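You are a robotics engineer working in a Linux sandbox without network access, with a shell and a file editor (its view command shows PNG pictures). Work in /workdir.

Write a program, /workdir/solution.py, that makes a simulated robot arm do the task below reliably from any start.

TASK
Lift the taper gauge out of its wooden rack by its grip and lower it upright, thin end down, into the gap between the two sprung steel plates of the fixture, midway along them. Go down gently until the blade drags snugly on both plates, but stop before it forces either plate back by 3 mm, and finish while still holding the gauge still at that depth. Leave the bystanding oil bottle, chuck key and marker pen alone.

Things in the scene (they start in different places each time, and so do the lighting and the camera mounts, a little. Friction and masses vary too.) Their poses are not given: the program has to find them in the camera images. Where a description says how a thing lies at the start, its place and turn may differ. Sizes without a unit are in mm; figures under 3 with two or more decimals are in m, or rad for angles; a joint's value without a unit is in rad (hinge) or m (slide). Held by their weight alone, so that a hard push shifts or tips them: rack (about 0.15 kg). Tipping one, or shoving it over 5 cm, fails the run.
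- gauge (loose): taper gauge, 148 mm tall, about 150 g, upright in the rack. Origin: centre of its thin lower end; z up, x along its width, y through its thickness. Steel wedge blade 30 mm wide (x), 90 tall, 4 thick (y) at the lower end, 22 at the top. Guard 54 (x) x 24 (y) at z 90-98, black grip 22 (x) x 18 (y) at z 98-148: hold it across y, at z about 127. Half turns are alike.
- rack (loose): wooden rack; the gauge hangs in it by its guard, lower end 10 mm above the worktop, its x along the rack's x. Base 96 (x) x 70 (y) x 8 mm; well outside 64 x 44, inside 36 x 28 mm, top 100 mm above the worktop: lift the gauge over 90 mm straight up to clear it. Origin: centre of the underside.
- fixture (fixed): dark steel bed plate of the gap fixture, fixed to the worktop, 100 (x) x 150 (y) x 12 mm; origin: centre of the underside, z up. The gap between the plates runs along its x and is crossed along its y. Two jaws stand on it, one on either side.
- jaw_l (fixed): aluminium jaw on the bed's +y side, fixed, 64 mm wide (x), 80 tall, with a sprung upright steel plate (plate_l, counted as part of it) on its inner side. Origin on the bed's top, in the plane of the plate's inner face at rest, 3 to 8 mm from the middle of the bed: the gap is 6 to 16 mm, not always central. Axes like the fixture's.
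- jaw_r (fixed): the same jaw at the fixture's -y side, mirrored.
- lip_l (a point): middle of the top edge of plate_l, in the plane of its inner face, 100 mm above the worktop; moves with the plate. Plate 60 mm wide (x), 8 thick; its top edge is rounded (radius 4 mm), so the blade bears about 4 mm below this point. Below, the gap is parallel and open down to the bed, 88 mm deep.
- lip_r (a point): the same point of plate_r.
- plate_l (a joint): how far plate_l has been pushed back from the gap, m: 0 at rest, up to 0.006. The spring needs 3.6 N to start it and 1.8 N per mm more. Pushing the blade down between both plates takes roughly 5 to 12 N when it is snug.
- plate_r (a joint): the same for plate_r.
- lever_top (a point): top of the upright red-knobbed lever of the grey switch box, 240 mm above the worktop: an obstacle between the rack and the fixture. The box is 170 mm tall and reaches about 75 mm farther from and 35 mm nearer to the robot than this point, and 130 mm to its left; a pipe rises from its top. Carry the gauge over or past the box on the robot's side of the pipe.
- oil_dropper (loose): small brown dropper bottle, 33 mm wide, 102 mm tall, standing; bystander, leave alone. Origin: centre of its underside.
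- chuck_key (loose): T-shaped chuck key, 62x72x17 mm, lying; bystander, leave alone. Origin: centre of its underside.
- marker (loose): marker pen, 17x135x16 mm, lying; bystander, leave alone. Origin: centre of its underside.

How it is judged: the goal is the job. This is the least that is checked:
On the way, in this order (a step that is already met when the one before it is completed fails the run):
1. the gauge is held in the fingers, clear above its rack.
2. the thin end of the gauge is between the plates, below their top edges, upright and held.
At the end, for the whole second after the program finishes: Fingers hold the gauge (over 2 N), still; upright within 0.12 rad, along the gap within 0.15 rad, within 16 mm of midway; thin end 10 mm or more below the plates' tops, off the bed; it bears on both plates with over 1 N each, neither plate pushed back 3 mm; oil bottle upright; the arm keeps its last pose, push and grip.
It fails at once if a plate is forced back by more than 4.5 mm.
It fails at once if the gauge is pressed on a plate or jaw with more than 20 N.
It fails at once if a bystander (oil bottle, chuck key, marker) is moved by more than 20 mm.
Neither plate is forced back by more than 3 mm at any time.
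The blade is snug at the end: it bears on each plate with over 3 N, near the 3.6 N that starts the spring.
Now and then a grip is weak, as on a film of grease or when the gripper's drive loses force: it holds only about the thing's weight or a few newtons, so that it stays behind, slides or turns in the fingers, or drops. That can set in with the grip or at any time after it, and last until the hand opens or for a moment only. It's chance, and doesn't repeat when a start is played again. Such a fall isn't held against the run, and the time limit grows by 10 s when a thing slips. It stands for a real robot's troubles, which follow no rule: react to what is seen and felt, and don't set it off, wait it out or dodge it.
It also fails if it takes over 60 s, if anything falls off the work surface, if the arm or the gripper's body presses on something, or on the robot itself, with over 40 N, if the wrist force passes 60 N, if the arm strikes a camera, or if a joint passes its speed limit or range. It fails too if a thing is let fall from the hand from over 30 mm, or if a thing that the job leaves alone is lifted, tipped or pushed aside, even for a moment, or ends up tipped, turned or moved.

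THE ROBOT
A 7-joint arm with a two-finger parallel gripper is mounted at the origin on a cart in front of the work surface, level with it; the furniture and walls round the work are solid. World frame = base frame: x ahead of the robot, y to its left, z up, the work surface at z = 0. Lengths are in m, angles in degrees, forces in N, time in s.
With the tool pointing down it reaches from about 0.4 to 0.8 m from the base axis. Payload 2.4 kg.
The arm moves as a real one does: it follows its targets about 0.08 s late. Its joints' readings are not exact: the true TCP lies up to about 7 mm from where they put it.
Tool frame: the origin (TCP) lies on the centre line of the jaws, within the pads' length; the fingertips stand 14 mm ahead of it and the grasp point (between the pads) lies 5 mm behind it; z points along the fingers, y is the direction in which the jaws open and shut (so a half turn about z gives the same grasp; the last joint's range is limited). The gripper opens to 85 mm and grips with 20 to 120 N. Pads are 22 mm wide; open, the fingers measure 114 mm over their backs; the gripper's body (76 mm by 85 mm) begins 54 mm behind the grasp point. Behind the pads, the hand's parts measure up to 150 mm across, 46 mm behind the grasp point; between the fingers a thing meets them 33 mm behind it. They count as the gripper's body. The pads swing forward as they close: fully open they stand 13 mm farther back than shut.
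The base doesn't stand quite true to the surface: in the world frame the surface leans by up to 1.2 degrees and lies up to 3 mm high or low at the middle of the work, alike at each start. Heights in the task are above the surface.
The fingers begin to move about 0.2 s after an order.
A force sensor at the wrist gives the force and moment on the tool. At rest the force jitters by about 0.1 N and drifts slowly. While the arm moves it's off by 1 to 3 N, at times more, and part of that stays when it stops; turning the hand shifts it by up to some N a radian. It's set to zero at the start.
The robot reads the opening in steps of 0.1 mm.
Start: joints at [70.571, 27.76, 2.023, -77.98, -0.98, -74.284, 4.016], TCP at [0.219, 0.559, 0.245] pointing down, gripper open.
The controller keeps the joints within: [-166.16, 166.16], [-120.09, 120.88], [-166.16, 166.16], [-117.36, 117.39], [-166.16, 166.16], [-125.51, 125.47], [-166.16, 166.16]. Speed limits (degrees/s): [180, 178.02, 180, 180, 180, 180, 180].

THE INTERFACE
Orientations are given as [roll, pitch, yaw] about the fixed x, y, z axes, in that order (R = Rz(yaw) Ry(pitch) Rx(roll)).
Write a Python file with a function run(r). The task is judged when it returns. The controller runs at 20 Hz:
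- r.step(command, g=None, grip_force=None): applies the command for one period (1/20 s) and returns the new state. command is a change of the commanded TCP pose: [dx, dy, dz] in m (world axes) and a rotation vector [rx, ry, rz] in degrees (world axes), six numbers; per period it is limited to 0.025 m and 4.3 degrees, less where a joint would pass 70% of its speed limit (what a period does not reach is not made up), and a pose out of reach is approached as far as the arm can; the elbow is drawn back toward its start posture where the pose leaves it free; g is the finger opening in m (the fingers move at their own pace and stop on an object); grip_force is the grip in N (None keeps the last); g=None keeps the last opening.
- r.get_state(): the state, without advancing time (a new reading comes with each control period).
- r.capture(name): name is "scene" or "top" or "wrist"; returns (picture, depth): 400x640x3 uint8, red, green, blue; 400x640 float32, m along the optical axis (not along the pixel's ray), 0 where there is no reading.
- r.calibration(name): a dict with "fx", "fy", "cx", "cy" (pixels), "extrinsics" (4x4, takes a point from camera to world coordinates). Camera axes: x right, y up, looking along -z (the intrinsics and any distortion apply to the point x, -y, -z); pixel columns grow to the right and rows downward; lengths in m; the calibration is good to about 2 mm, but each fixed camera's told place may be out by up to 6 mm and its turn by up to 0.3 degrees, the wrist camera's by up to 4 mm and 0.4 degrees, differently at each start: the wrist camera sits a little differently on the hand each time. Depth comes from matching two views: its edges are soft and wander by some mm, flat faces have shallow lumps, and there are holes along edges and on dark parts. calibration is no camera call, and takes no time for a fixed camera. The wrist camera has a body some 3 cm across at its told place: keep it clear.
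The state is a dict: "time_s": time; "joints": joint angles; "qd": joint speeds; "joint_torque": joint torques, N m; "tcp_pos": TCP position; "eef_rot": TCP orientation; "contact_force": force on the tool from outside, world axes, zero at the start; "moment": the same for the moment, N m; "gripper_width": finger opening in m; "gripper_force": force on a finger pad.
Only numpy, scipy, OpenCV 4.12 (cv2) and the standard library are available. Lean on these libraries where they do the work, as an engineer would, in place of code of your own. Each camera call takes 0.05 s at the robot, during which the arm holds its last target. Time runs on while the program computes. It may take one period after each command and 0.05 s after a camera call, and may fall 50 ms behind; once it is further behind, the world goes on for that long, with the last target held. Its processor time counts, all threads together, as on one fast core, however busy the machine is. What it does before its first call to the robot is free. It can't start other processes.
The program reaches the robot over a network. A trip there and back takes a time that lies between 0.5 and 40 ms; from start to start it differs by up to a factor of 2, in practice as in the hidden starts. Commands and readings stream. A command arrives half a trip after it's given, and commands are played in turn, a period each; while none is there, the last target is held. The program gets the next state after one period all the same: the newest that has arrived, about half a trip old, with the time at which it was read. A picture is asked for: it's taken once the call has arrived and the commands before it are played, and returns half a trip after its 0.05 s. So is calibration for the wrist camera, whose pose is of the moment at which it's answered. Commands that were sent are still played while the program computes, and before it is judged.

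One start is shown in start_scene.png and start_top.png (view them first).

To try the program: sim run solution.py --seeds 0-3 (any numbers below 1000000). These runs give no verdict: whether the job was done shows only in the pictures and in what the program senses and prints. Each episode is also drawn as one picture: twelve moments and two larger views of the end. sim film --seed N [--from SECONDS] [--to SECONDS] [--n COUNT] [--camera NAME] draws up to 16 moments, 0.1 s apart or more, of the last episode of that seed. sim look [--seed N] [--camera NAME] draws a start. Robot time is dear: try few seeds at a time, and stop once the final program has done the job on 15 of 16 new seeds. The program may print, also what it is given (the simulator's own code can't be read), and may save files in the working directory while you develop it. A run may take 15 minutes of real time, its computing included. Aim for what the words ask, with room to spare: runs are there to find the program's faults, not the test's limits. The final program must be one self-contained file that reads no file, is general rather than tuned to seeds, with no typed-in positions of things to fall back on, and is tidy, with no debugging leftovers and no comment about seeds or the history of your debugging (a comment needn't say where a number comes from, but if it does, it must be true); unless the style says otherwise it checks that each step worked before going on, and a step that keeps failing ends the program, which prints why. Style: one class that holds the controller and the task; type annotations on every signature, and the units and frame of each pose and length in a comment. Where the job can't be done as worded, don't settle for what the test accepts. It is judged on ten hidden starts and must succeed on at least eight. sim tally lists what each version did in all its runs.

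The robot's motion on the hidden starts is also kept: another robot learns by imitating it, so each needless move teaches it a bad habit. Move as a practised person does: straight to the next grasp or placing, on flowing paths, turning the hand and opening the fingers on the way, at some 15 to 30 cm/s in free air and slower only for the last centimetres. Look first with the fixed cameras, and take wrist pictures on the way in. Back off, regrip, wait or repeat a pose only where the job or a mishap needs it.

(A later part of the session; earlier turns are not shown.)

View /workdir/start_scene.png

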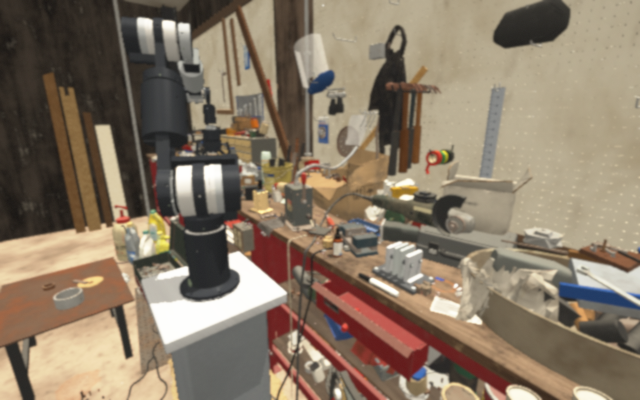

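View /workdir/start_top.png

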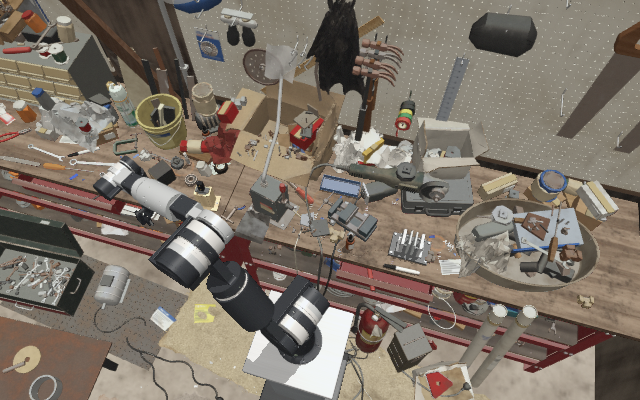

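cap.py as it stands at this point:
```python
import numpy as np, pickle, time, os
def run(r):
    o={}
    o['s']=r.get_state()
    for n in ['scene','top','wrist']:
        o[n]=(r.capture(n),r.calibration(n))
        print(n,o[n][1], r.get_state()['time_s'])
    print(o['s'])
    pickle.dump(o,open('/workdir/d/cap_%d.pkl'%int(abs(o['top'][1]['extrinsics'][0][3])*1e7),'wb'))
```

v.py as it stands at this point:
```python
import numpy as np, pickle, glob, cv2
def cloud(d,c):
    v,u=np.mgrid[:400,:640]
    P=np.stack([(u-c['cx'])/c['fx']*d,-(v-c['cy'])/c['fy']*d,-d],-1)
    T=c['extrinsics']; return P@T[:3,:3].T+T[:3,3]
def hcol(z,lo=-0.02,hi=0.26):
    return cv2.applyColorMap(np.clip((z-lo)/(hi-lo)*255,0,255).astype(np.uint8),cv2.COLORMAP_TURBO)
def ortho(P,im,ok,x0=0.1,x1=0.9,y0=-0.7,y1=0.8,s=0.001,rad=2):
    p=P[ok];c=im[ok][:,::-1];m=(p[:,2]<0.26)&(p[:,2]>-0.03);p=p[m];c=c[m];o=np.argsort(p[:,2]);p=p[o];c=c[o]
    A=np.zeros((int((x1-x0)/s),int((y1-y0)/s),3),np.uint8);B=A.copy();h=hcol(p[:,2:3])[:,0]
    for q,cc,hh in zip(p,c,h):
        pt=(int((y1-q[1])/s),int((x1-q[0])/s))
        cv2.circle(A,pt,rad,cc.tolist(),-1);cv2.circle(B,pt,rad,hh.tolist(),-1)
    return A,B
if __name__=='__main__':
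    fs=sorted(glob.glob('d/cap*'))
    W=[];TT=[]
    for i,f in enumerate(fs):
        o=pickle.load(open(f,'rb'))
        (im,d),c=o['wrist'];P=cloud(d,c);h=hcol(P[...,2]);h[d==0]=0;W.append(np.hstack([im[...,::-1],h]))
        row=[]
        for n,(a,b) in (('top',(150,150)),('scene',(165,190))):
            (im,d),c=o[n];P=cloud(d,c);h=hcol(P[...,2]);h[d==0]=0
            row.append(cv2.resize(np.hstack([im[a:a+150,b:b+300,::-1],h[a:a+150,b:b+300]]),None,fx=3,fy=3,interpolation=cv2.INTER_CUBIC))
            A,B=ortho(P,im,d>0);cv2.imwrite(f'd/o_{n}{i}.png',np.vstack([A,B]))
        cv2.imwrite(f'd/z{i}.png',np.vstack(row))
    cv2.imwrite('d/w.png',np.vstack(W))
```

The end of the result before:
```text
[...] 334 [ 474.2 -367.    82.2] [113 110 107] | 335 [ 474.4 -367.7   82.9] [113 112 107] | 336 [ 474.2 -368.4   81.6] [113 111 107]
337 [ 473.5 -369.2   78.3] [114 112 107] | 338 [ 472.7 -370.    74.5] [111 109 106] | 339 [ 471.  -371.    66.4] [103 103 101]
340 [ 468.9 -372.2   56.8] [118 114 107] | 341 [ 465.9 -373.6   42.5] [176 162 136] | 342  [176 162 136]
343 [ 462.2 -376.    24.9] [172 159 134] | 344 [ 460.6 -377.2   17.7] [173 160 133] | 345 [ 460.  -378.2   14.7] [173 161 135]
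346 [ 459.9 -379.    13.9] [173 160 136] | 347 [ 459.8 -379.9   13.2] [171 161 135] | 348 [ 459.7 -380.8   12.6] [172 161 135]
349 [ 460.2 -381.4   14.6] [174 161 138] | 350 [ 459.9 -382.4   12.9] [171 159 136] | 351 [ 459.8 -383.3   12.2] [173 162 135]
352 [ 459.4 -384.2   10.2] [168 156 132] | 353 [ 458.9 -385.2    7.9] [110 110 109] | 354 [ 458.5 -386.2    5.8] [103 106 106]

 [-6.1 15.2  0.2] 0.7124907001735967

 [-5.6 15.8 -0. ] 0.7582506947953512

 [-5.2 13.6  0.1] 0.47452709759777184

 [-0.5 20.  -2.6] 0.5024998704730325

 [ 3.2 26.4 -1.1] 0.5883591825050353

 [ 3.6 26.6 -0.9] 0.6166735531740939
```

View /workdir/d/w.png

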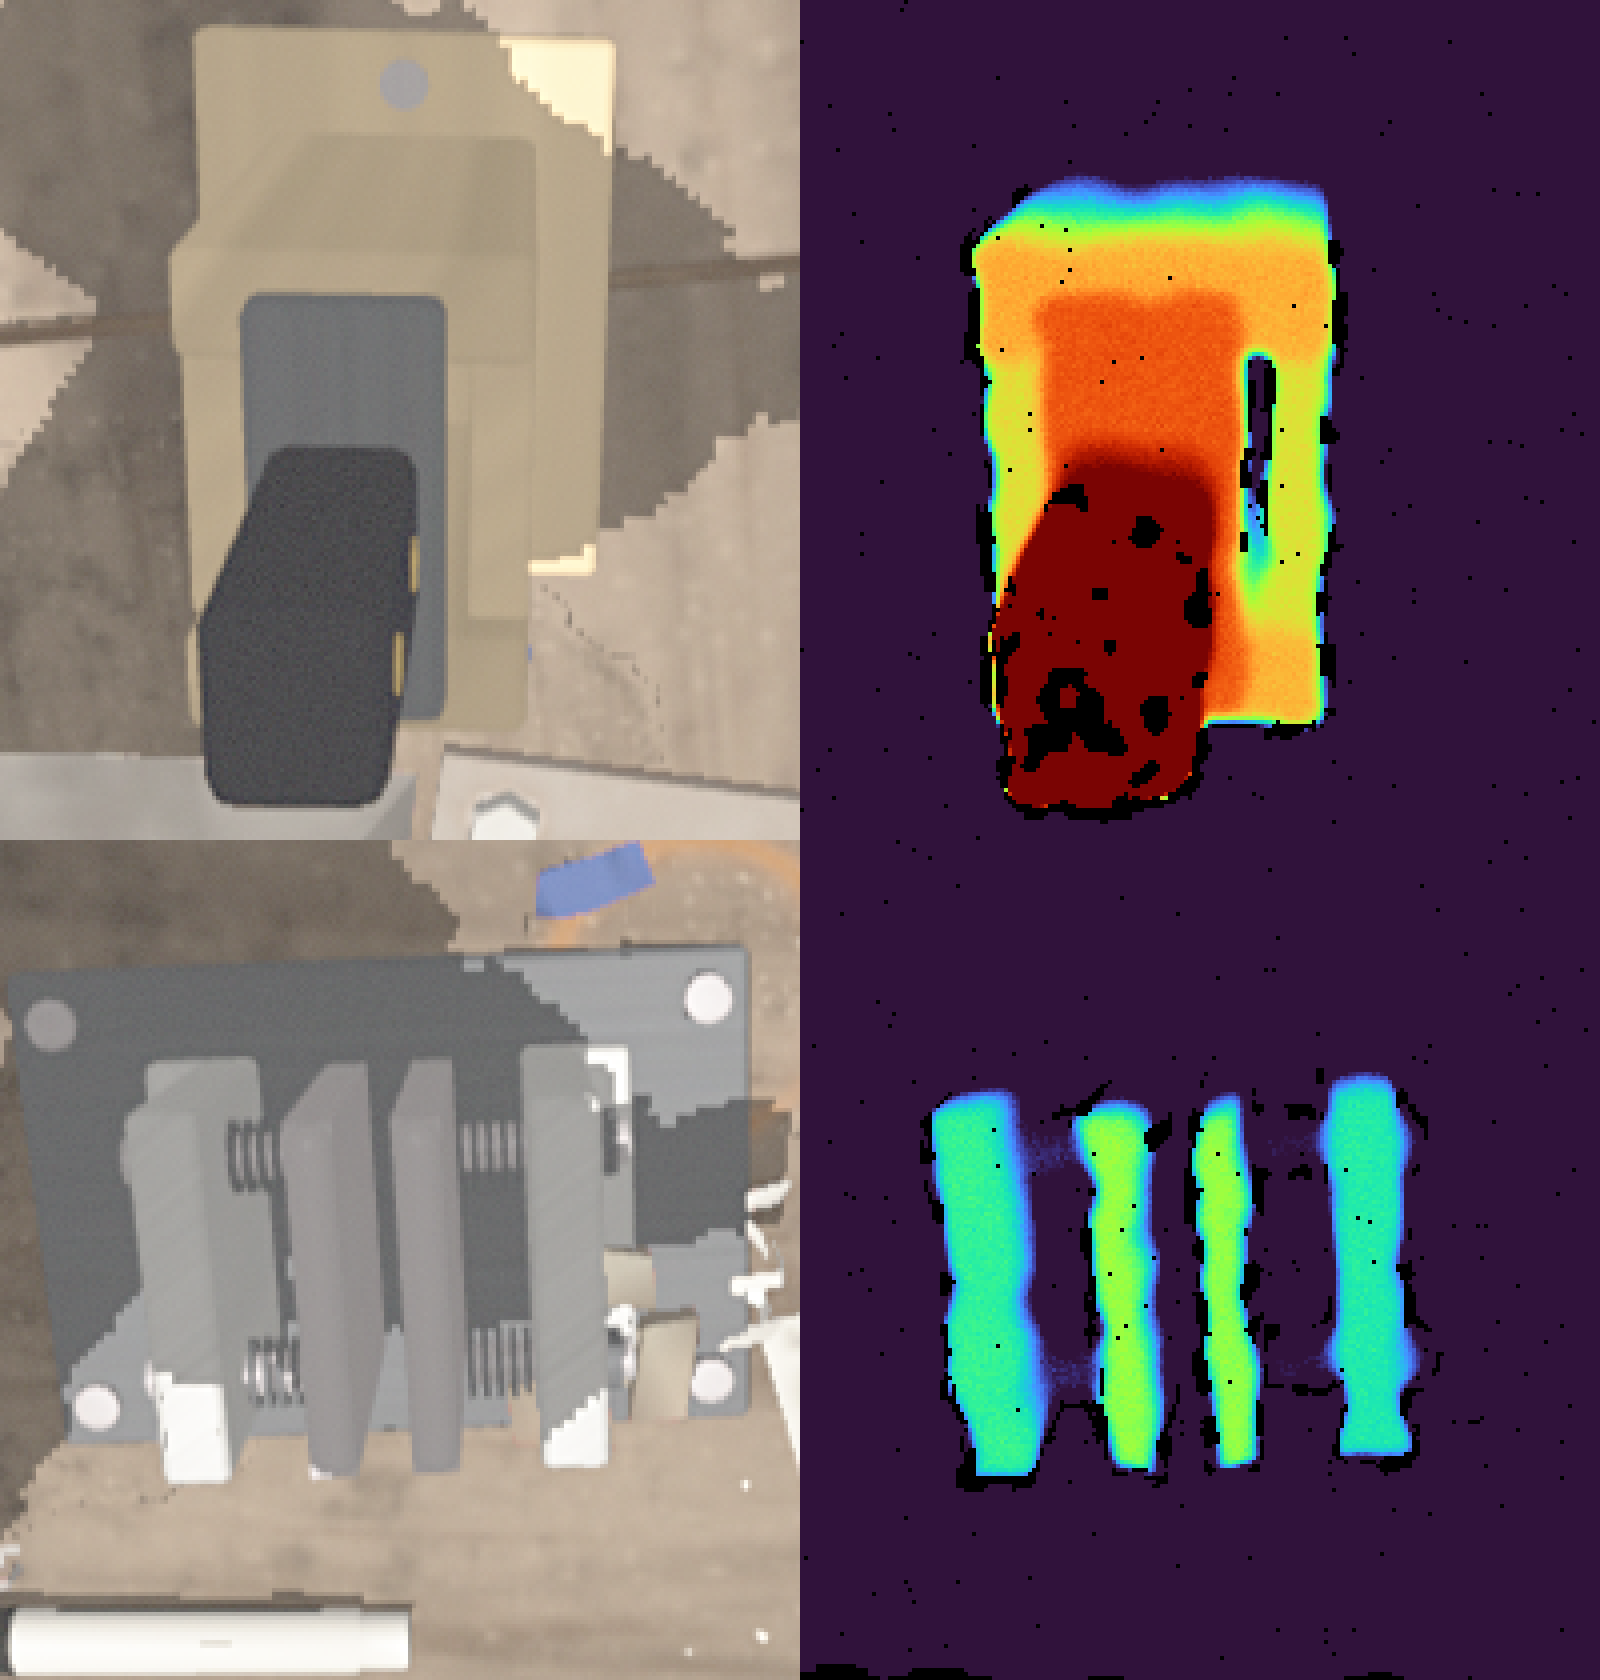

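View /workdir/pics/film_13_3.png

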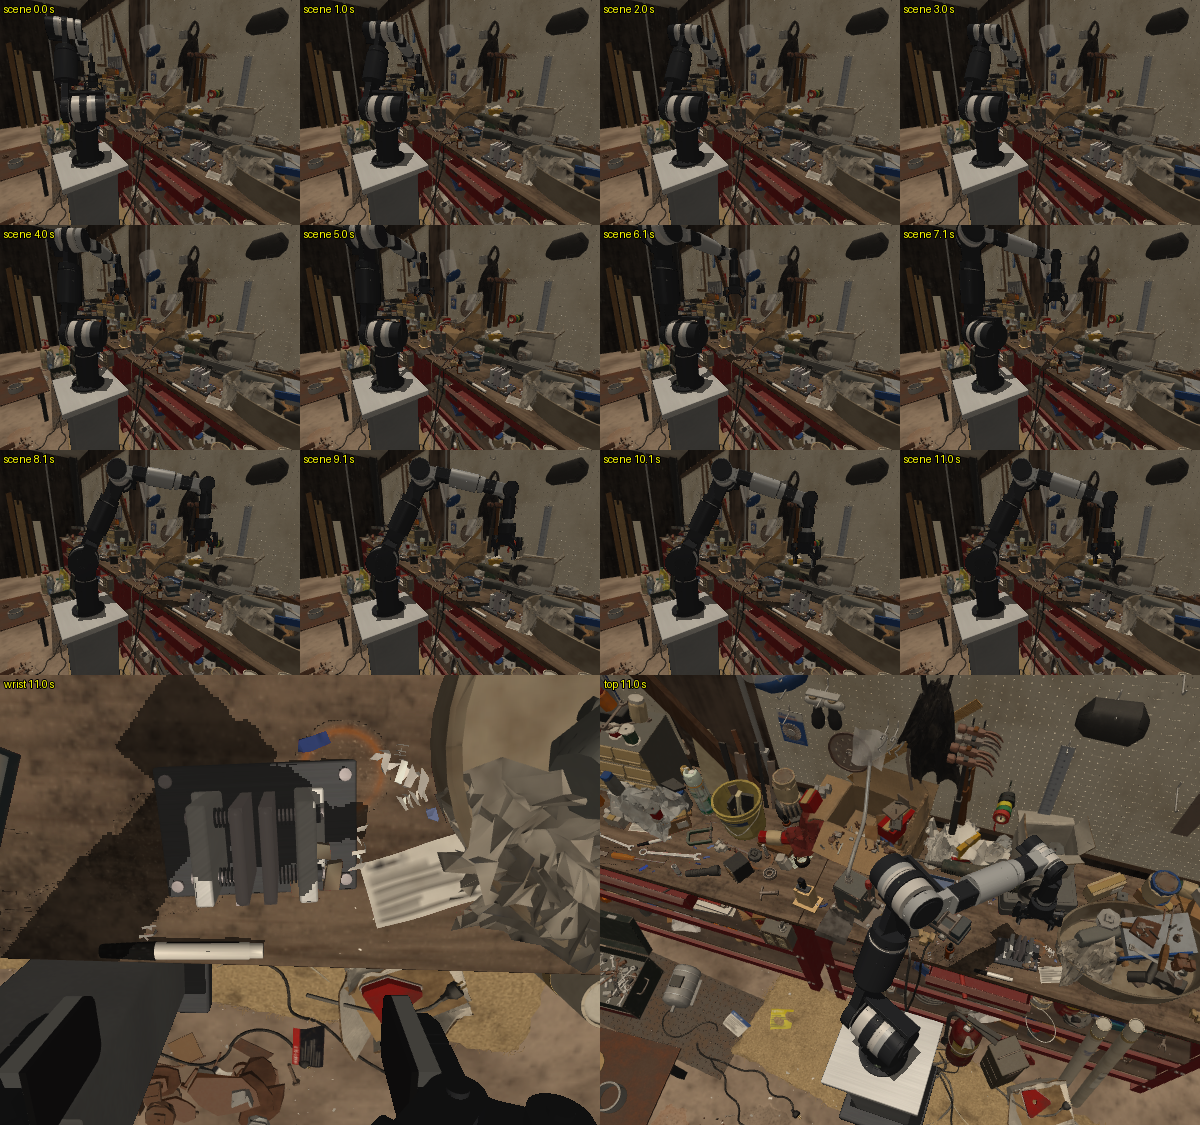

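```bash
cd /workdir; sim run cap.py --seeds 12-27 > d/l12.txt; cat > v5.py <<'E'
from v import *
from scipy.spatial.transform import Rotation as Ro
fs=sorted(glob.glob('d/cap*'));R=[]
for f in fs[:8]:
    o=pickle.load(open(f,'rb'));(im,d),c=o['wrist'];s=o['s']
    P=(cloud(d,c)-s['tcp_pos'])@Ro.from_euler('xyz',s['eef_rot'],degrees=True).as_matrix();m=(d>0)&(d<.19);q=P[m]*1e3
    A=np.full((480,800,3),255,'u1')
    for g in (-42.7,42.7): cv2.line(A,(int(400+g*6),0),(int(400+g*6),480),(0,0,255))
    for g in (120-66,120+66,440+6):cv2.line(A,(0,g),(800,g),(0,0,255))
    for p in q:
        if p[2]>-25: cv2.circle(A,(int(400+p[1]*6),int(120-p[0]*6)),0,(0,0,0))
        cv2.circle(A,(int(400+p[1]*6),int(440+p[2]*6)),0,(200,0,0))
    R.append(A)
cv2.imwrite('d/w.png',np.vstack([np.hstack(R[i:i+2]) for i in range(0,6,2)]+[cv2.resize(((im[270:,:533,::-1]/255.)**.5*255).astype('u1'),(1600,390))]))
E
python3 v5.py
```

View /workdir/d/w.png

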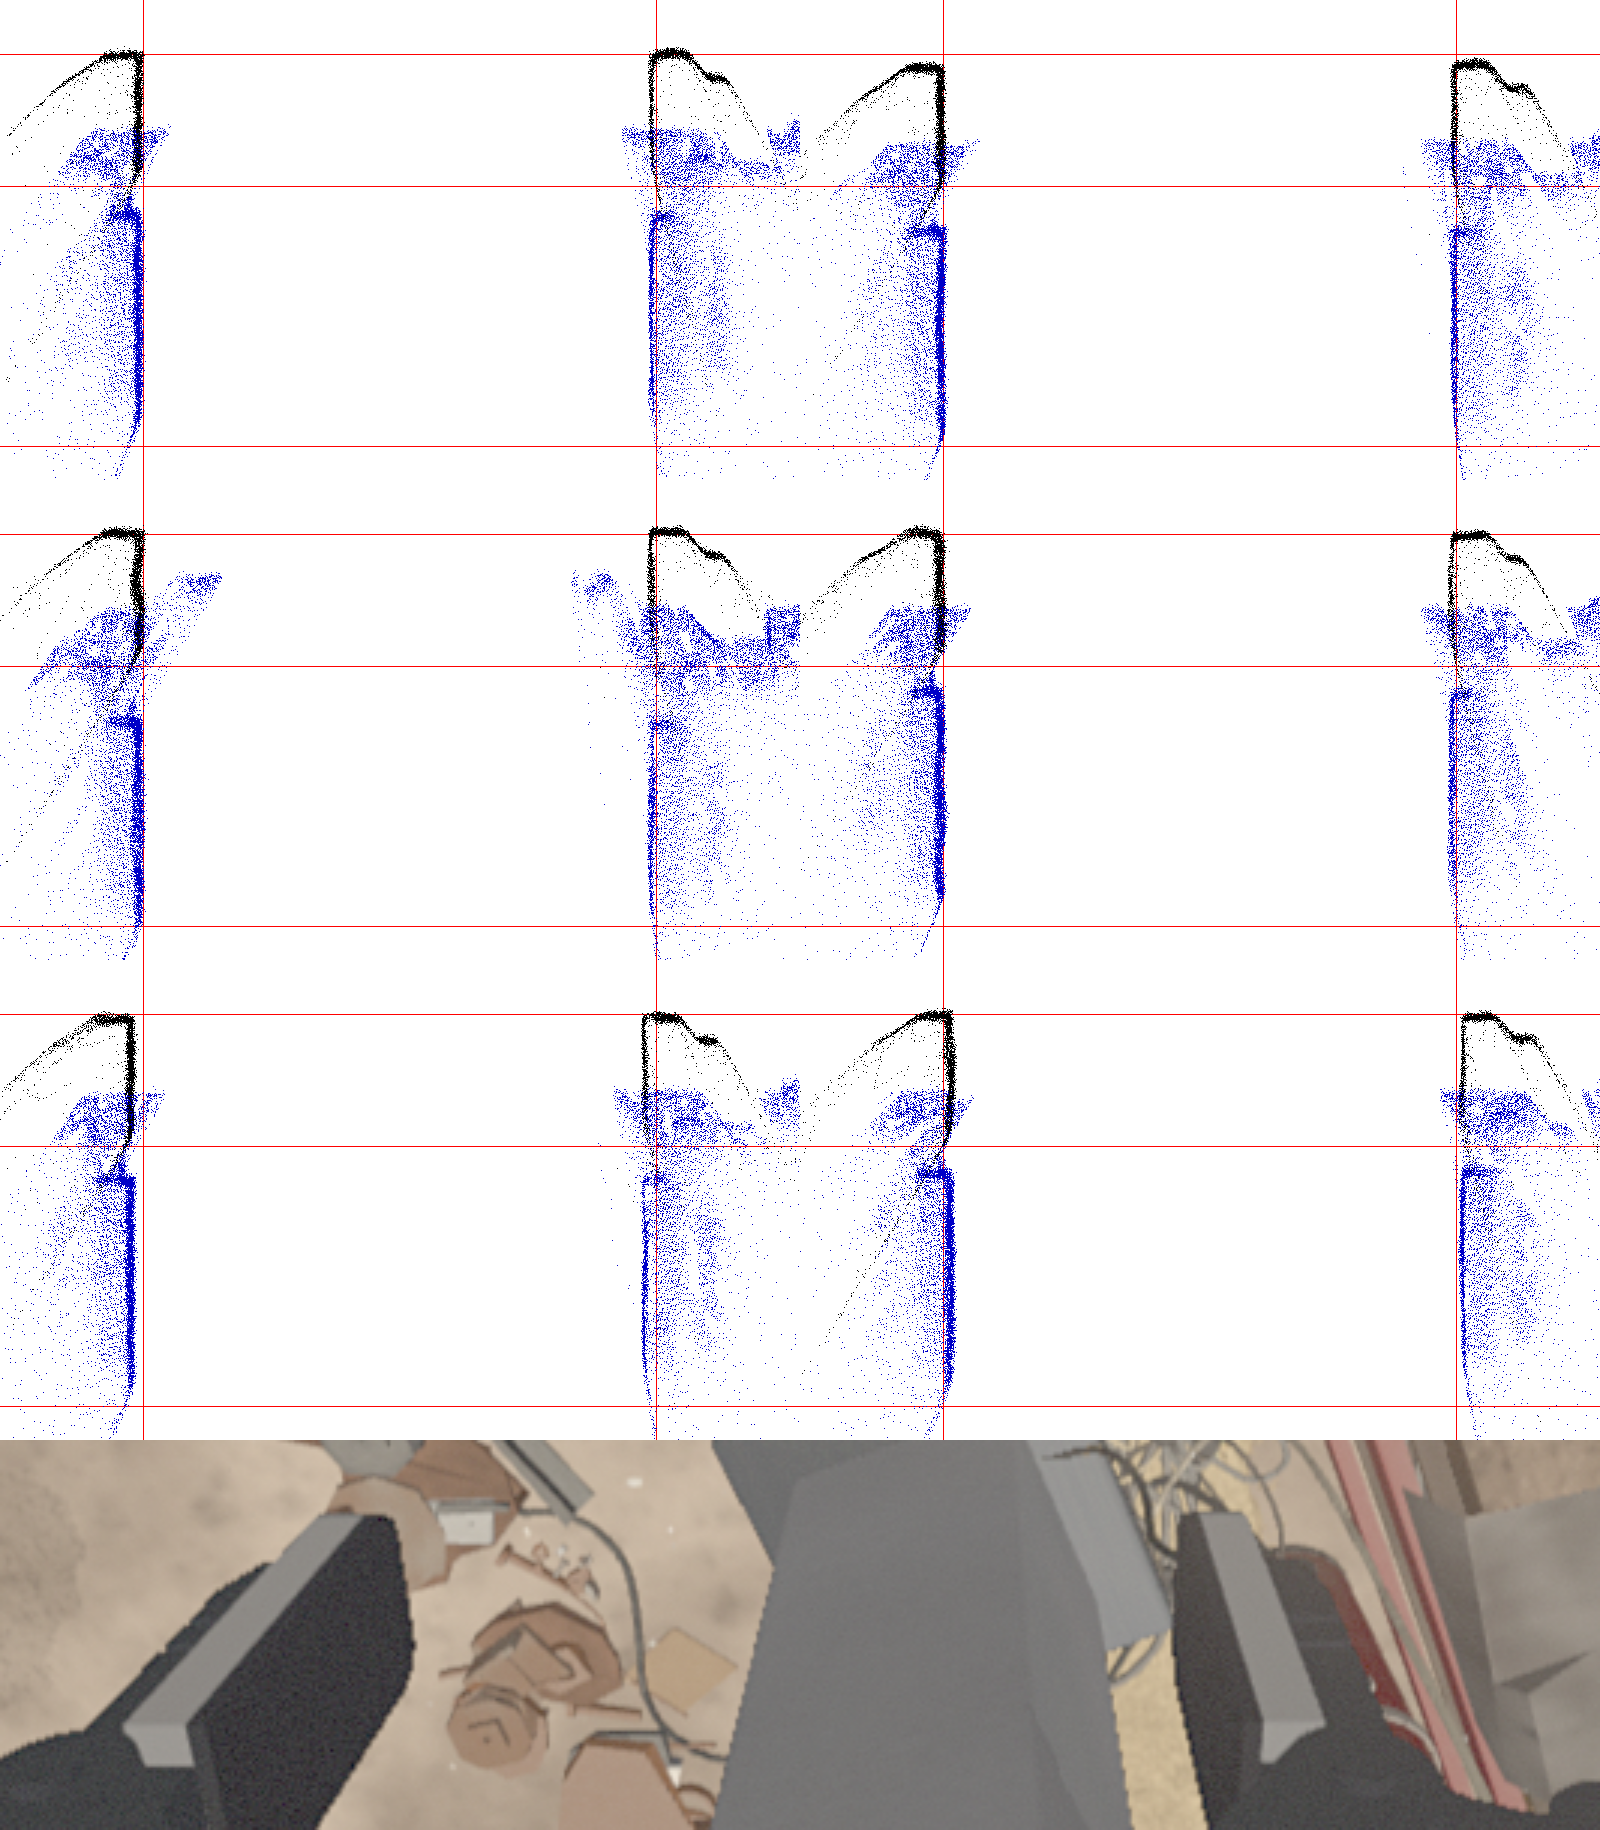

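```bash
cd /workdir; cat > co.py <<'E'
import numpy as np, cv2, pickle, glob, time, itertools
from collections import namedtuple
from scipy.spatial.transform import Rotation
from scipy import ndimage
cv2.setNumThreads(1)
View=namedtuple('View','image depth fx fy cx cy pose')
def pose_of(xyz,yaw=0.,pitch=0.,roll=0.):
    T=np.eye(4);T[:3,3]=xyz;T[:3,:3]=Rotation.from_euler('xyz',[roll,pitch,yaw]).as_matrix();return T
def apply(T,p): return np.asarray(p)@T[:3,:3].T+T[:3,3]
def project(v,p):
    q=(p-v.pose[:3,3])@v.pose[:3,:3];d=-q[...,2]
    return np.stack([v.cx+v.fx*q[...,0]/d,v.cy-v.fy*q[...,1]/d,d],-1)
def rays(v,col,row):
    return np.stack([(col-v.cx)/v.fx,(v.cy-row)/v.fy,-np.ones(np.shape(col))],-1)@v.pose[:3,:3].T
def cloud(v,stride=1):
    row,col=np.nonzero(v.depth[::stride,::stride]);row=row*stride;col=col*stride
    return v.pose[:3,3]+rays(v,col,row)*v.depth[row,col,None], v.image[row,col]
def box(w,t,z0,z1,y=0.):
    return np.array(list(itertools.product((-w/2,w/2),(y-t/2,y+t/2),(z0,z1))))
RACK=[(box(.096,.07,0,.008),(235,205,150),(140,115,75)),(box(.064,.044,.008,.1),(235,205,150),(140,115,75)),
 (box(.054,.024,.1,.108),(95,95,98),(55,55,55)),(box(.022,.018,.108,.158),(35,35,35),(22,22,22))]
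FIX=[(box(.1,.15,0,.012),(98,98,102),(55,55,55))]+[(box(.064,.012,.012,.092,y),(240,238,235),(135,133,130)) for y in(-.0335,.0335)]+[(box(.06,.008,.012,.099,y),(200,192,192),(112,105,105)) for y in(-.0095,.0095)]
def bench(v):
    p,_=cloud(v,3);r=np.hypot(p[:,0],p[:,1]);p=p[(abs(p[:,2])<.03)&(r>.38)&(r<.9)]
    A=np.c_[p[:,:2],np.ones(len(p))];m=np.ones(len(p),bool)
    for t in (.015,.01,.008,.006,.005,.005,.005):
        k=np.linalg.lstsq(A[m],p[m,2],rcond=None)[0];m=abs(A@k-p[:,2])<t
    return k
def cands(v,resp,z,n):
    row,col=np.nonzero((resp==cv2.dilate(resp,np.ones((11,11))))&(resp>0))
    d=rays(v,col,row);s=(z-v.pose[2,3])/d[:,2];p=v.pose[:3,3]+d*s[:,None];r=np.hypot(p[:,0],p[:,1])
    near=cv2.erode(np.where(v.depth>0,v.depth,9),np.ones((7,7)))[row,col]
    ok=(r>.38)&(r<.82)&(abs(near-s)<.06)&(p[:,0]>0)
    return p[ok][np.argsort(-resp[row,col][ok])[:n]]
def match(v,parts,xy,yaw):
    T=pose_of([*xy,0],yaw);C=apply(T,np.array([p[0] for p in parts]));px=project(v,C)[...,:2]
    lo=np.floor(px.min((0,1))).astype(int)-2;hi=np.ceil(px.max((0,1))).astype(int)+3;S=6
    if (lo<S).any() or (hi+S>(640,400)).any(): return -1,T
    win=v.image[lo[1]-S:hi[1]+S,lo[0]-S:hi[0]+S]
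    t=np.empty((3*(hi-lo)[1],3*(hi-lo)[0],3),'u1');t[:]=(140,115,95)
    px=np.rint((px-lo)*3+1).astype('i4')
    for i in np.lexsort((-np.linalg.norm(C.mean(1)[:,:2]-v.pose[:2,3],axis=1),C[:,0,2])):
        cv2.fillConvexPoly(t,cv2.convexHull(px[i]),parts[i][2]);cv2.fillConvexPoly(t,cv2.convexHull(px[i,1::2].copy()),parts[i][1])
    t=cv2.resize(t,tuple(hi-lo),interpolation=cv2.INTER_AREA)
    _,sc,_,at=cv2.minMaxLoc(cv2.matchTemplate(cv2.transform(win.astype('f4'),M),cv2.transform(t.astype('f4'),M),cv2.TM_CCOEFF_NORMED))
    d=rays(v,*(project(v,T[:3,3])[:2]+at-S));T[:3,3]=v.pose[:3,3]-d*v.pose[2,3]/d[2]
    return sc,T
M=np.array([[.33,.33,.33],[.5,1,-1.5]],'f4')
def find(v,parts,c):
    S=[max(((*match(v,parts,p[:2],y),y) for y in np.radians(np.arange(0,180,22.5))),key=lambda a:a[0]) for p in c]
    o=np.argsort([-s[0] for s in S]);_,T,y0=S[o[0]]
    b=max(((*match(v,parts,T[:2,3],y),y) for y in y0+np.radians(np.arange(-18,19,3))),key=lambda a:a[0])
    print('| idx',o[0],len(c),np.round([S[o[0]][0],S[o[1]][0],b[0]],2),b[1][:2,3].round(3),np.degrees(b[2]).round(),end=' ')
    return b[1]
if __name__=='__main__':
  R=[]
  for f in sorted(glob.glob('d/cap*')):
    o=pickle.load(open(f,'rb'));(im,d),c=o['top'];v=View(im,d,c['fx'],c['fy'],c['cx'],c['cy'],c['extrinsics']);t0=time.process_time()
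    k=bench(v);B=pose_of([0,0,k[2]],0,-k[0],k[1]);v=v._replace(pose=np.linalg.inv(B)@v.pose);print(f[6:13],(k*1e3).round(1),end='')
    g=im.max(2);dark=cv2.blur(cv2.morphologyEx(g,cv2.MORPH_BLACKHAT,np.ones((15,15))).astype('f4'),(3,3))-cv2.blur(g.astype('f4'),(3,3))
    br=cv2.GaussianBlur(cv2.morphologyEx(im[...,2],cv2.MORPH_TOPHAT,np.ones((7,7))).astype('f4'),(0,0),6)
    T1=find(v,RACK,cands(v,dark,.14,12));T2=find(v,FIX,cands(v,br,.09,5))
    I=im.astype('f4');red=cv2.GaussianBlur(I[...,0]-I[...,1]-I[...,2],(0,0),1.5);print(cands(v,red,.225,3).round(3).tolist(),round(time.process_time()-t0,2))
    for T,P in((T1,RACK),(T2,FIX)):
        u,w=project(v,apply(T,[0,0,.06]))[:2].astype(int)-28;A=cv2.resize(im[w:w+56,u:u+56,::-1],None,fx=4,fy=4)
        for p in P: cv2.polylines(A,[cv2.convexHull(((project(v,apply(T,p[0][1::2]))[:,:2]-(u,w))*4+1.5).astype('i4'))],1,(0,255,0))
        R.append(A)
  cv2.imwrite('d/w.png',np.vstack([np.hstack(R[i:i+8]) for i in range(0,56,8)]))
E
OPENBLAS_NUM_THREADS=1 python3 co.py
```

View /workdir/d/w.png

```text
3634444 [ 18.5  12.8 -17.5]| idx 0 11 [0.59 0.41 0.63] [0.456 0.477] 123.0 | idx 0 5 [0.63 0.63 0.62] [ 0.48  -0.316] 22.0 [[0.768, 0.155, 0.225], [0.729, 0.229, 0.225], [0.453, 0.192, 0.225]] 0.13
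3675527 [ 30.1  19.3 -12. ]| idx 0 12 [0.68 0.39 0.72] [0.431 0.499] 122.0 | idx 0 5 [0.47 0.18 0.72] [ 0.509 -0.311] 9.0 [[0.767, 0.155, 0.225], [0.728, 0.225, 0.225], [0.454, 0.192, 0.225]] 0.12
3677353 [ 19.5  17.3 -14.7]| idx 0 12 [0.64 0.33 0.68] [0.445 0.52 ] 81.0 | idx 1 5 [0.64 0.64 0.63] [ 0.515 -0.301] 158.0 [[0.757, 0.157, 0.225], [0.719, 0.226, 0.225], [0.446, 0.194, 0.225]] 0.13
3685569 [10.4 14.8  2.6]| idx 0 12 [0.68 0.41 0.71] [0.431 0.44 ] 81.0 | idx 0 5 [0.37 0.35 0.66] [ 0.462 -0.345] 4.0 [[0.76, 0.153, 0.225], [0.717, 0.225, 0.225], [0.447, 0.191, 0.225]] 0.13
3686066 [18.2 19.1  4.3]| idx 2 12 [0.56 0.55 0.61] [0.571 0.419] 104.0 | idx 0 5 [0.59 0.58 0.66] [ 0.489 -0.319] 164.0 [[0.762, 0.159, 0.225], [0.665, 0.175, 0.225], [0.446, 0.198, 0.225]] 0.13
3696133 [23.2 17.2 -6.7]| idx 1 12 [0.72 0.72 0.71] [0.519 0.448] 70.0 | idx 0 5 [0.53 0.33 0.62] [ 0.496 -0.319] 166.0 [[0.768, 0.16, 0.225], [0.731, 0.23, 0.225]] 0.13
3697468 [11.1 18.   3.8]| idx 0 12 [0.61 0.41 0.64] [0.536 0.428] 84.0 | idx 0 5 [0.37 0.28 0.63] [ 0.456 -0.339] 152.0 [[0.764, 0.153, 0.225], [0.719, 0.228, 0.225], [0.668, 0.183, 0.225]] 0.12
3699447 [ 15.8  19.1 -15.1]| idx 0 12 [0.65 0.38 0.67] [0.488 0.496] 70.0 | idx 1 5 [0.71 0.44 0.71] [ 0.462 -0.292] 26.0 [[0.765, 0.166, 0.225], [0.724, 0.239, 0.225], [0.452, 0.206, 0.225]] 0.13
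3709462 [22.3 18.7 -2.3]| idx 0 12 [0.67 0.4  0.71] [0.472 0.465] 62.0 | idx 0 5 [0.33 0.3  0.58] [ 0.474 -0.317] 158.0 [[0.77, 0.164, 0.225], [0.731, 0.234, 0.225], [0.686, 0.186, 0.225]] 0.13
3712566 [-10.2  17.8  -3.3]| idx 0 12 [0.56 0.43 0.59] [0.515 0.454] 58.0 | idx 0 5 [0.62 0.19 0.63] [ 0.4   -0.311] 0.0 [[0.762, 0.173, 0.225], [0.721, 0.246, 0.225], [0.665, 0.197, 0.225]] 0.13
3726423 [ 7.4 19.1 -2.5]| idx 0 11 [0.57 0.38 0.62] [0.423 0.455] 104.0 | idx 0 5 [0.55 0.47 0.6 ] [ 0.45  -0.348] -6.0 [[0.758, 0.161, 0.225], [0.716, 0.234, 0.225], [0.444, 0.2, 0.225]] 0.12
3808954 [18.2 22.1 -6.5]| idx 0 8 [0.62 0.36 0.66] [0.497 0.409] 106.0 | idx 1 5 [0.69 0.62 0.69] [ 0.473 -0.327] 164.0 [[0.764, 0.161, 0.225], [0.721, 0.231, 0.225], [0.452, 0.199, 0.225]] 0.11
3815607 [16.  13.5 -3.4]| idx 0 12 [0.73 0.41 0.73] [0.462 0.454] 99.0 | idx 1 5 [0.65 0.64 0.73] [ 0.48  -0.278] -9.0 [[0.765, 0.155, 0.225], [0.451, 0.196, 0.225]] 0.12
3838358 [16.4 22.1 -1.2]| idx 0 12 [0.56 0.38 0.59] [0.544 0.419] 62.0 | idx 0 5 [0.65 0.28 0.74] [ 0.482 -0.27 ] 158.0 [[0.769, 0.161, 0.225], [0.728, 0.232, 0.225], [0.674, 0.19, 0.225]] 0.13
3857101 [ 9.1 15.5  6.3]| idx 0 7 [0.63 0.38 0.64] [0.459 0.501] 87.0 | idx 2 5 [0.61 0.58 0.67] [ 0.483 -0.338] -6.0 [[0.758, 0.158, 0.225], [0.717, 0.227, 0.225]] 0.1
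3865966 [12.9 19.5  4.4]| idx 0 12 [0.62 0.41 0.66] [0.461 0.507] 62.0 | idx 1 5 [0.77 0.73 0.75] [ 0.457 -0.276] 158.0 [[0.762, 0.148, 0.225], [0.718, 0.22, 0.225], [0.45, 0.189, 0.225]] 0.12
3880357 [ 13.6  16.1 -10.9]| idx 0 12 [0.63 0.4  0.65] [0.46  0.507] 93.0 | idx 1 5 [0.72 0.42 0.71] [ 0.45  -0.272] 22.0 [[0.759, 0.161, 0.225], [0.715, 0.233, 0.225]] 0.12
3884591 [22.7 16.9 -7.2]| idx 1 12 [0.65 0.38 0.69] [0.524 0.432] 81.0 | idx 0 5 [0.41 0.3  0.62] [ 0.481 -0.34 ] 154.0 [[0.764, 0.166, 0.225], [0.723, 0.237, 0.225], [0.452, 0.203, 0.225]] 0.12
3889124 [ 20.7  19.5 -13.2]| idx 0 12 [0.73 0.37 0.78] [0.472 0.448] 81.0 | idx 0 5 [0.52 0.32 0.64] [ 0.496 -0.3  ] 164.0 [[0.771, 0.162, 0.225], [0.731, 0.233, 0.225], [0.679, 0.173, 0.225]] 0.12
3898100 [ 19.9  21.7 -13. ]| idx 0 8 [0.49 0.4  0.52] [0.503 0.417] 81.0 | idx 1 5 [0.57 0.56 0.61] [ 0.476 -0.34 ] 154.0 [[0.762, 0.164, 0.225], [0.723, 0.237, 0.225]] 0.11
3909303 [ 27.6  17.4 -16.3]| idx 0 12 [0.57 0.35 0.61] [0.541 0.425] 58.0 | idx 0 5 [0.51 0.34 0.64] [ 0.516 -0.323] 14.0 [[0.759, 0.159, 0.225], [0.721, 0.229, 0.225], [0.448, 0.198, 0.225]] 0.12
3924053 [ 20.6  12.8 -20.2]| idx 2 12 [0.35 0.34 0.37] [ 0.48  -0.654] 100.0 | idx 0 5 [0.48 0.28 0.59] [ 0.428 -0.38 ] 152.0 [[0.763, 0.16, 0.225], [0.719, 0.232, 0.225], [0.667, 0.186, 0.225]] 0.13
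3934858 [ 21.5  19.4 -17.2]| idx 0 12 [0.59 0.4  0.69] [0.462 0.488] 58.0 | idx 1 5 [0.51 0.37 0.63] [ 0.515 -0.335] 172.0 [[0.767, 0.157, 0.225], [0.726, 0.228, 0.225], [0.454, 0.194, 0.225]] 0.12
3935775 [ 14.5  17.4 -10.1]| idx 0 12 [0.65 0.37 0.65] [0.425 0.491] 90.0 | idx 1 5 [0.75 0.69 0.75] [ 0.444 -0.257] 20.0 [[0.76, 0.171, 0.225], [0.719, 0.241, 0.225], [0.447, 0.207, 0.225]] 0.12
3945683 [ 5.3 18.3  2.9]| idx 0 12 [0.69 0.35 0.69] [0.469 0.486] 110.0 | idx 0 5 [0.35 0.21 0.7 ] [ 0.48  -0.253] 16.0 [[0.762, 0.153, 0.225], [0.718, 0.227, 0.225], [0.446, 0.195, 0.225]] 0.12
3958686 [ 4.  19.1  3.2]| idx 0 12 [0.6  0.38 0.68] [0.487 0.481] 123.0 | idx 1 5 [0.64 0.64 0.71] [ 0.5   -0.321] 16.0 [[0.767, 0.16, 0.225], [0.726, 0.23, 0.225], [0.452, 0.195, 0.225]] 0.12
3960437 [13.  12.2 -9.6]| idx 0 12 [0.64 0.37 0.66] [0.502 0.493] 106.0 | idx 0 5 [0.51 0.18 0.64] [ 0.475 -0.364] 10.0 [[0.767, 0.155, 0.225], [0.724, 0.224, 0.225], [0.451, 0.194, 0.225]] 0.12
3989529 [ 20.3  19.3 -14.4]| idx 0 12 [0.63 0.41 0.68] [0.555 0.436] 100.0 | idx 0 5 [0.68 0.26 0.68] [ 0.488 -0.312] 158.0 [[0.767, 0.165, 0.225], [0.722, 0.238, 0.225], [0.453, 0.201, 0.225]] 0.12
```

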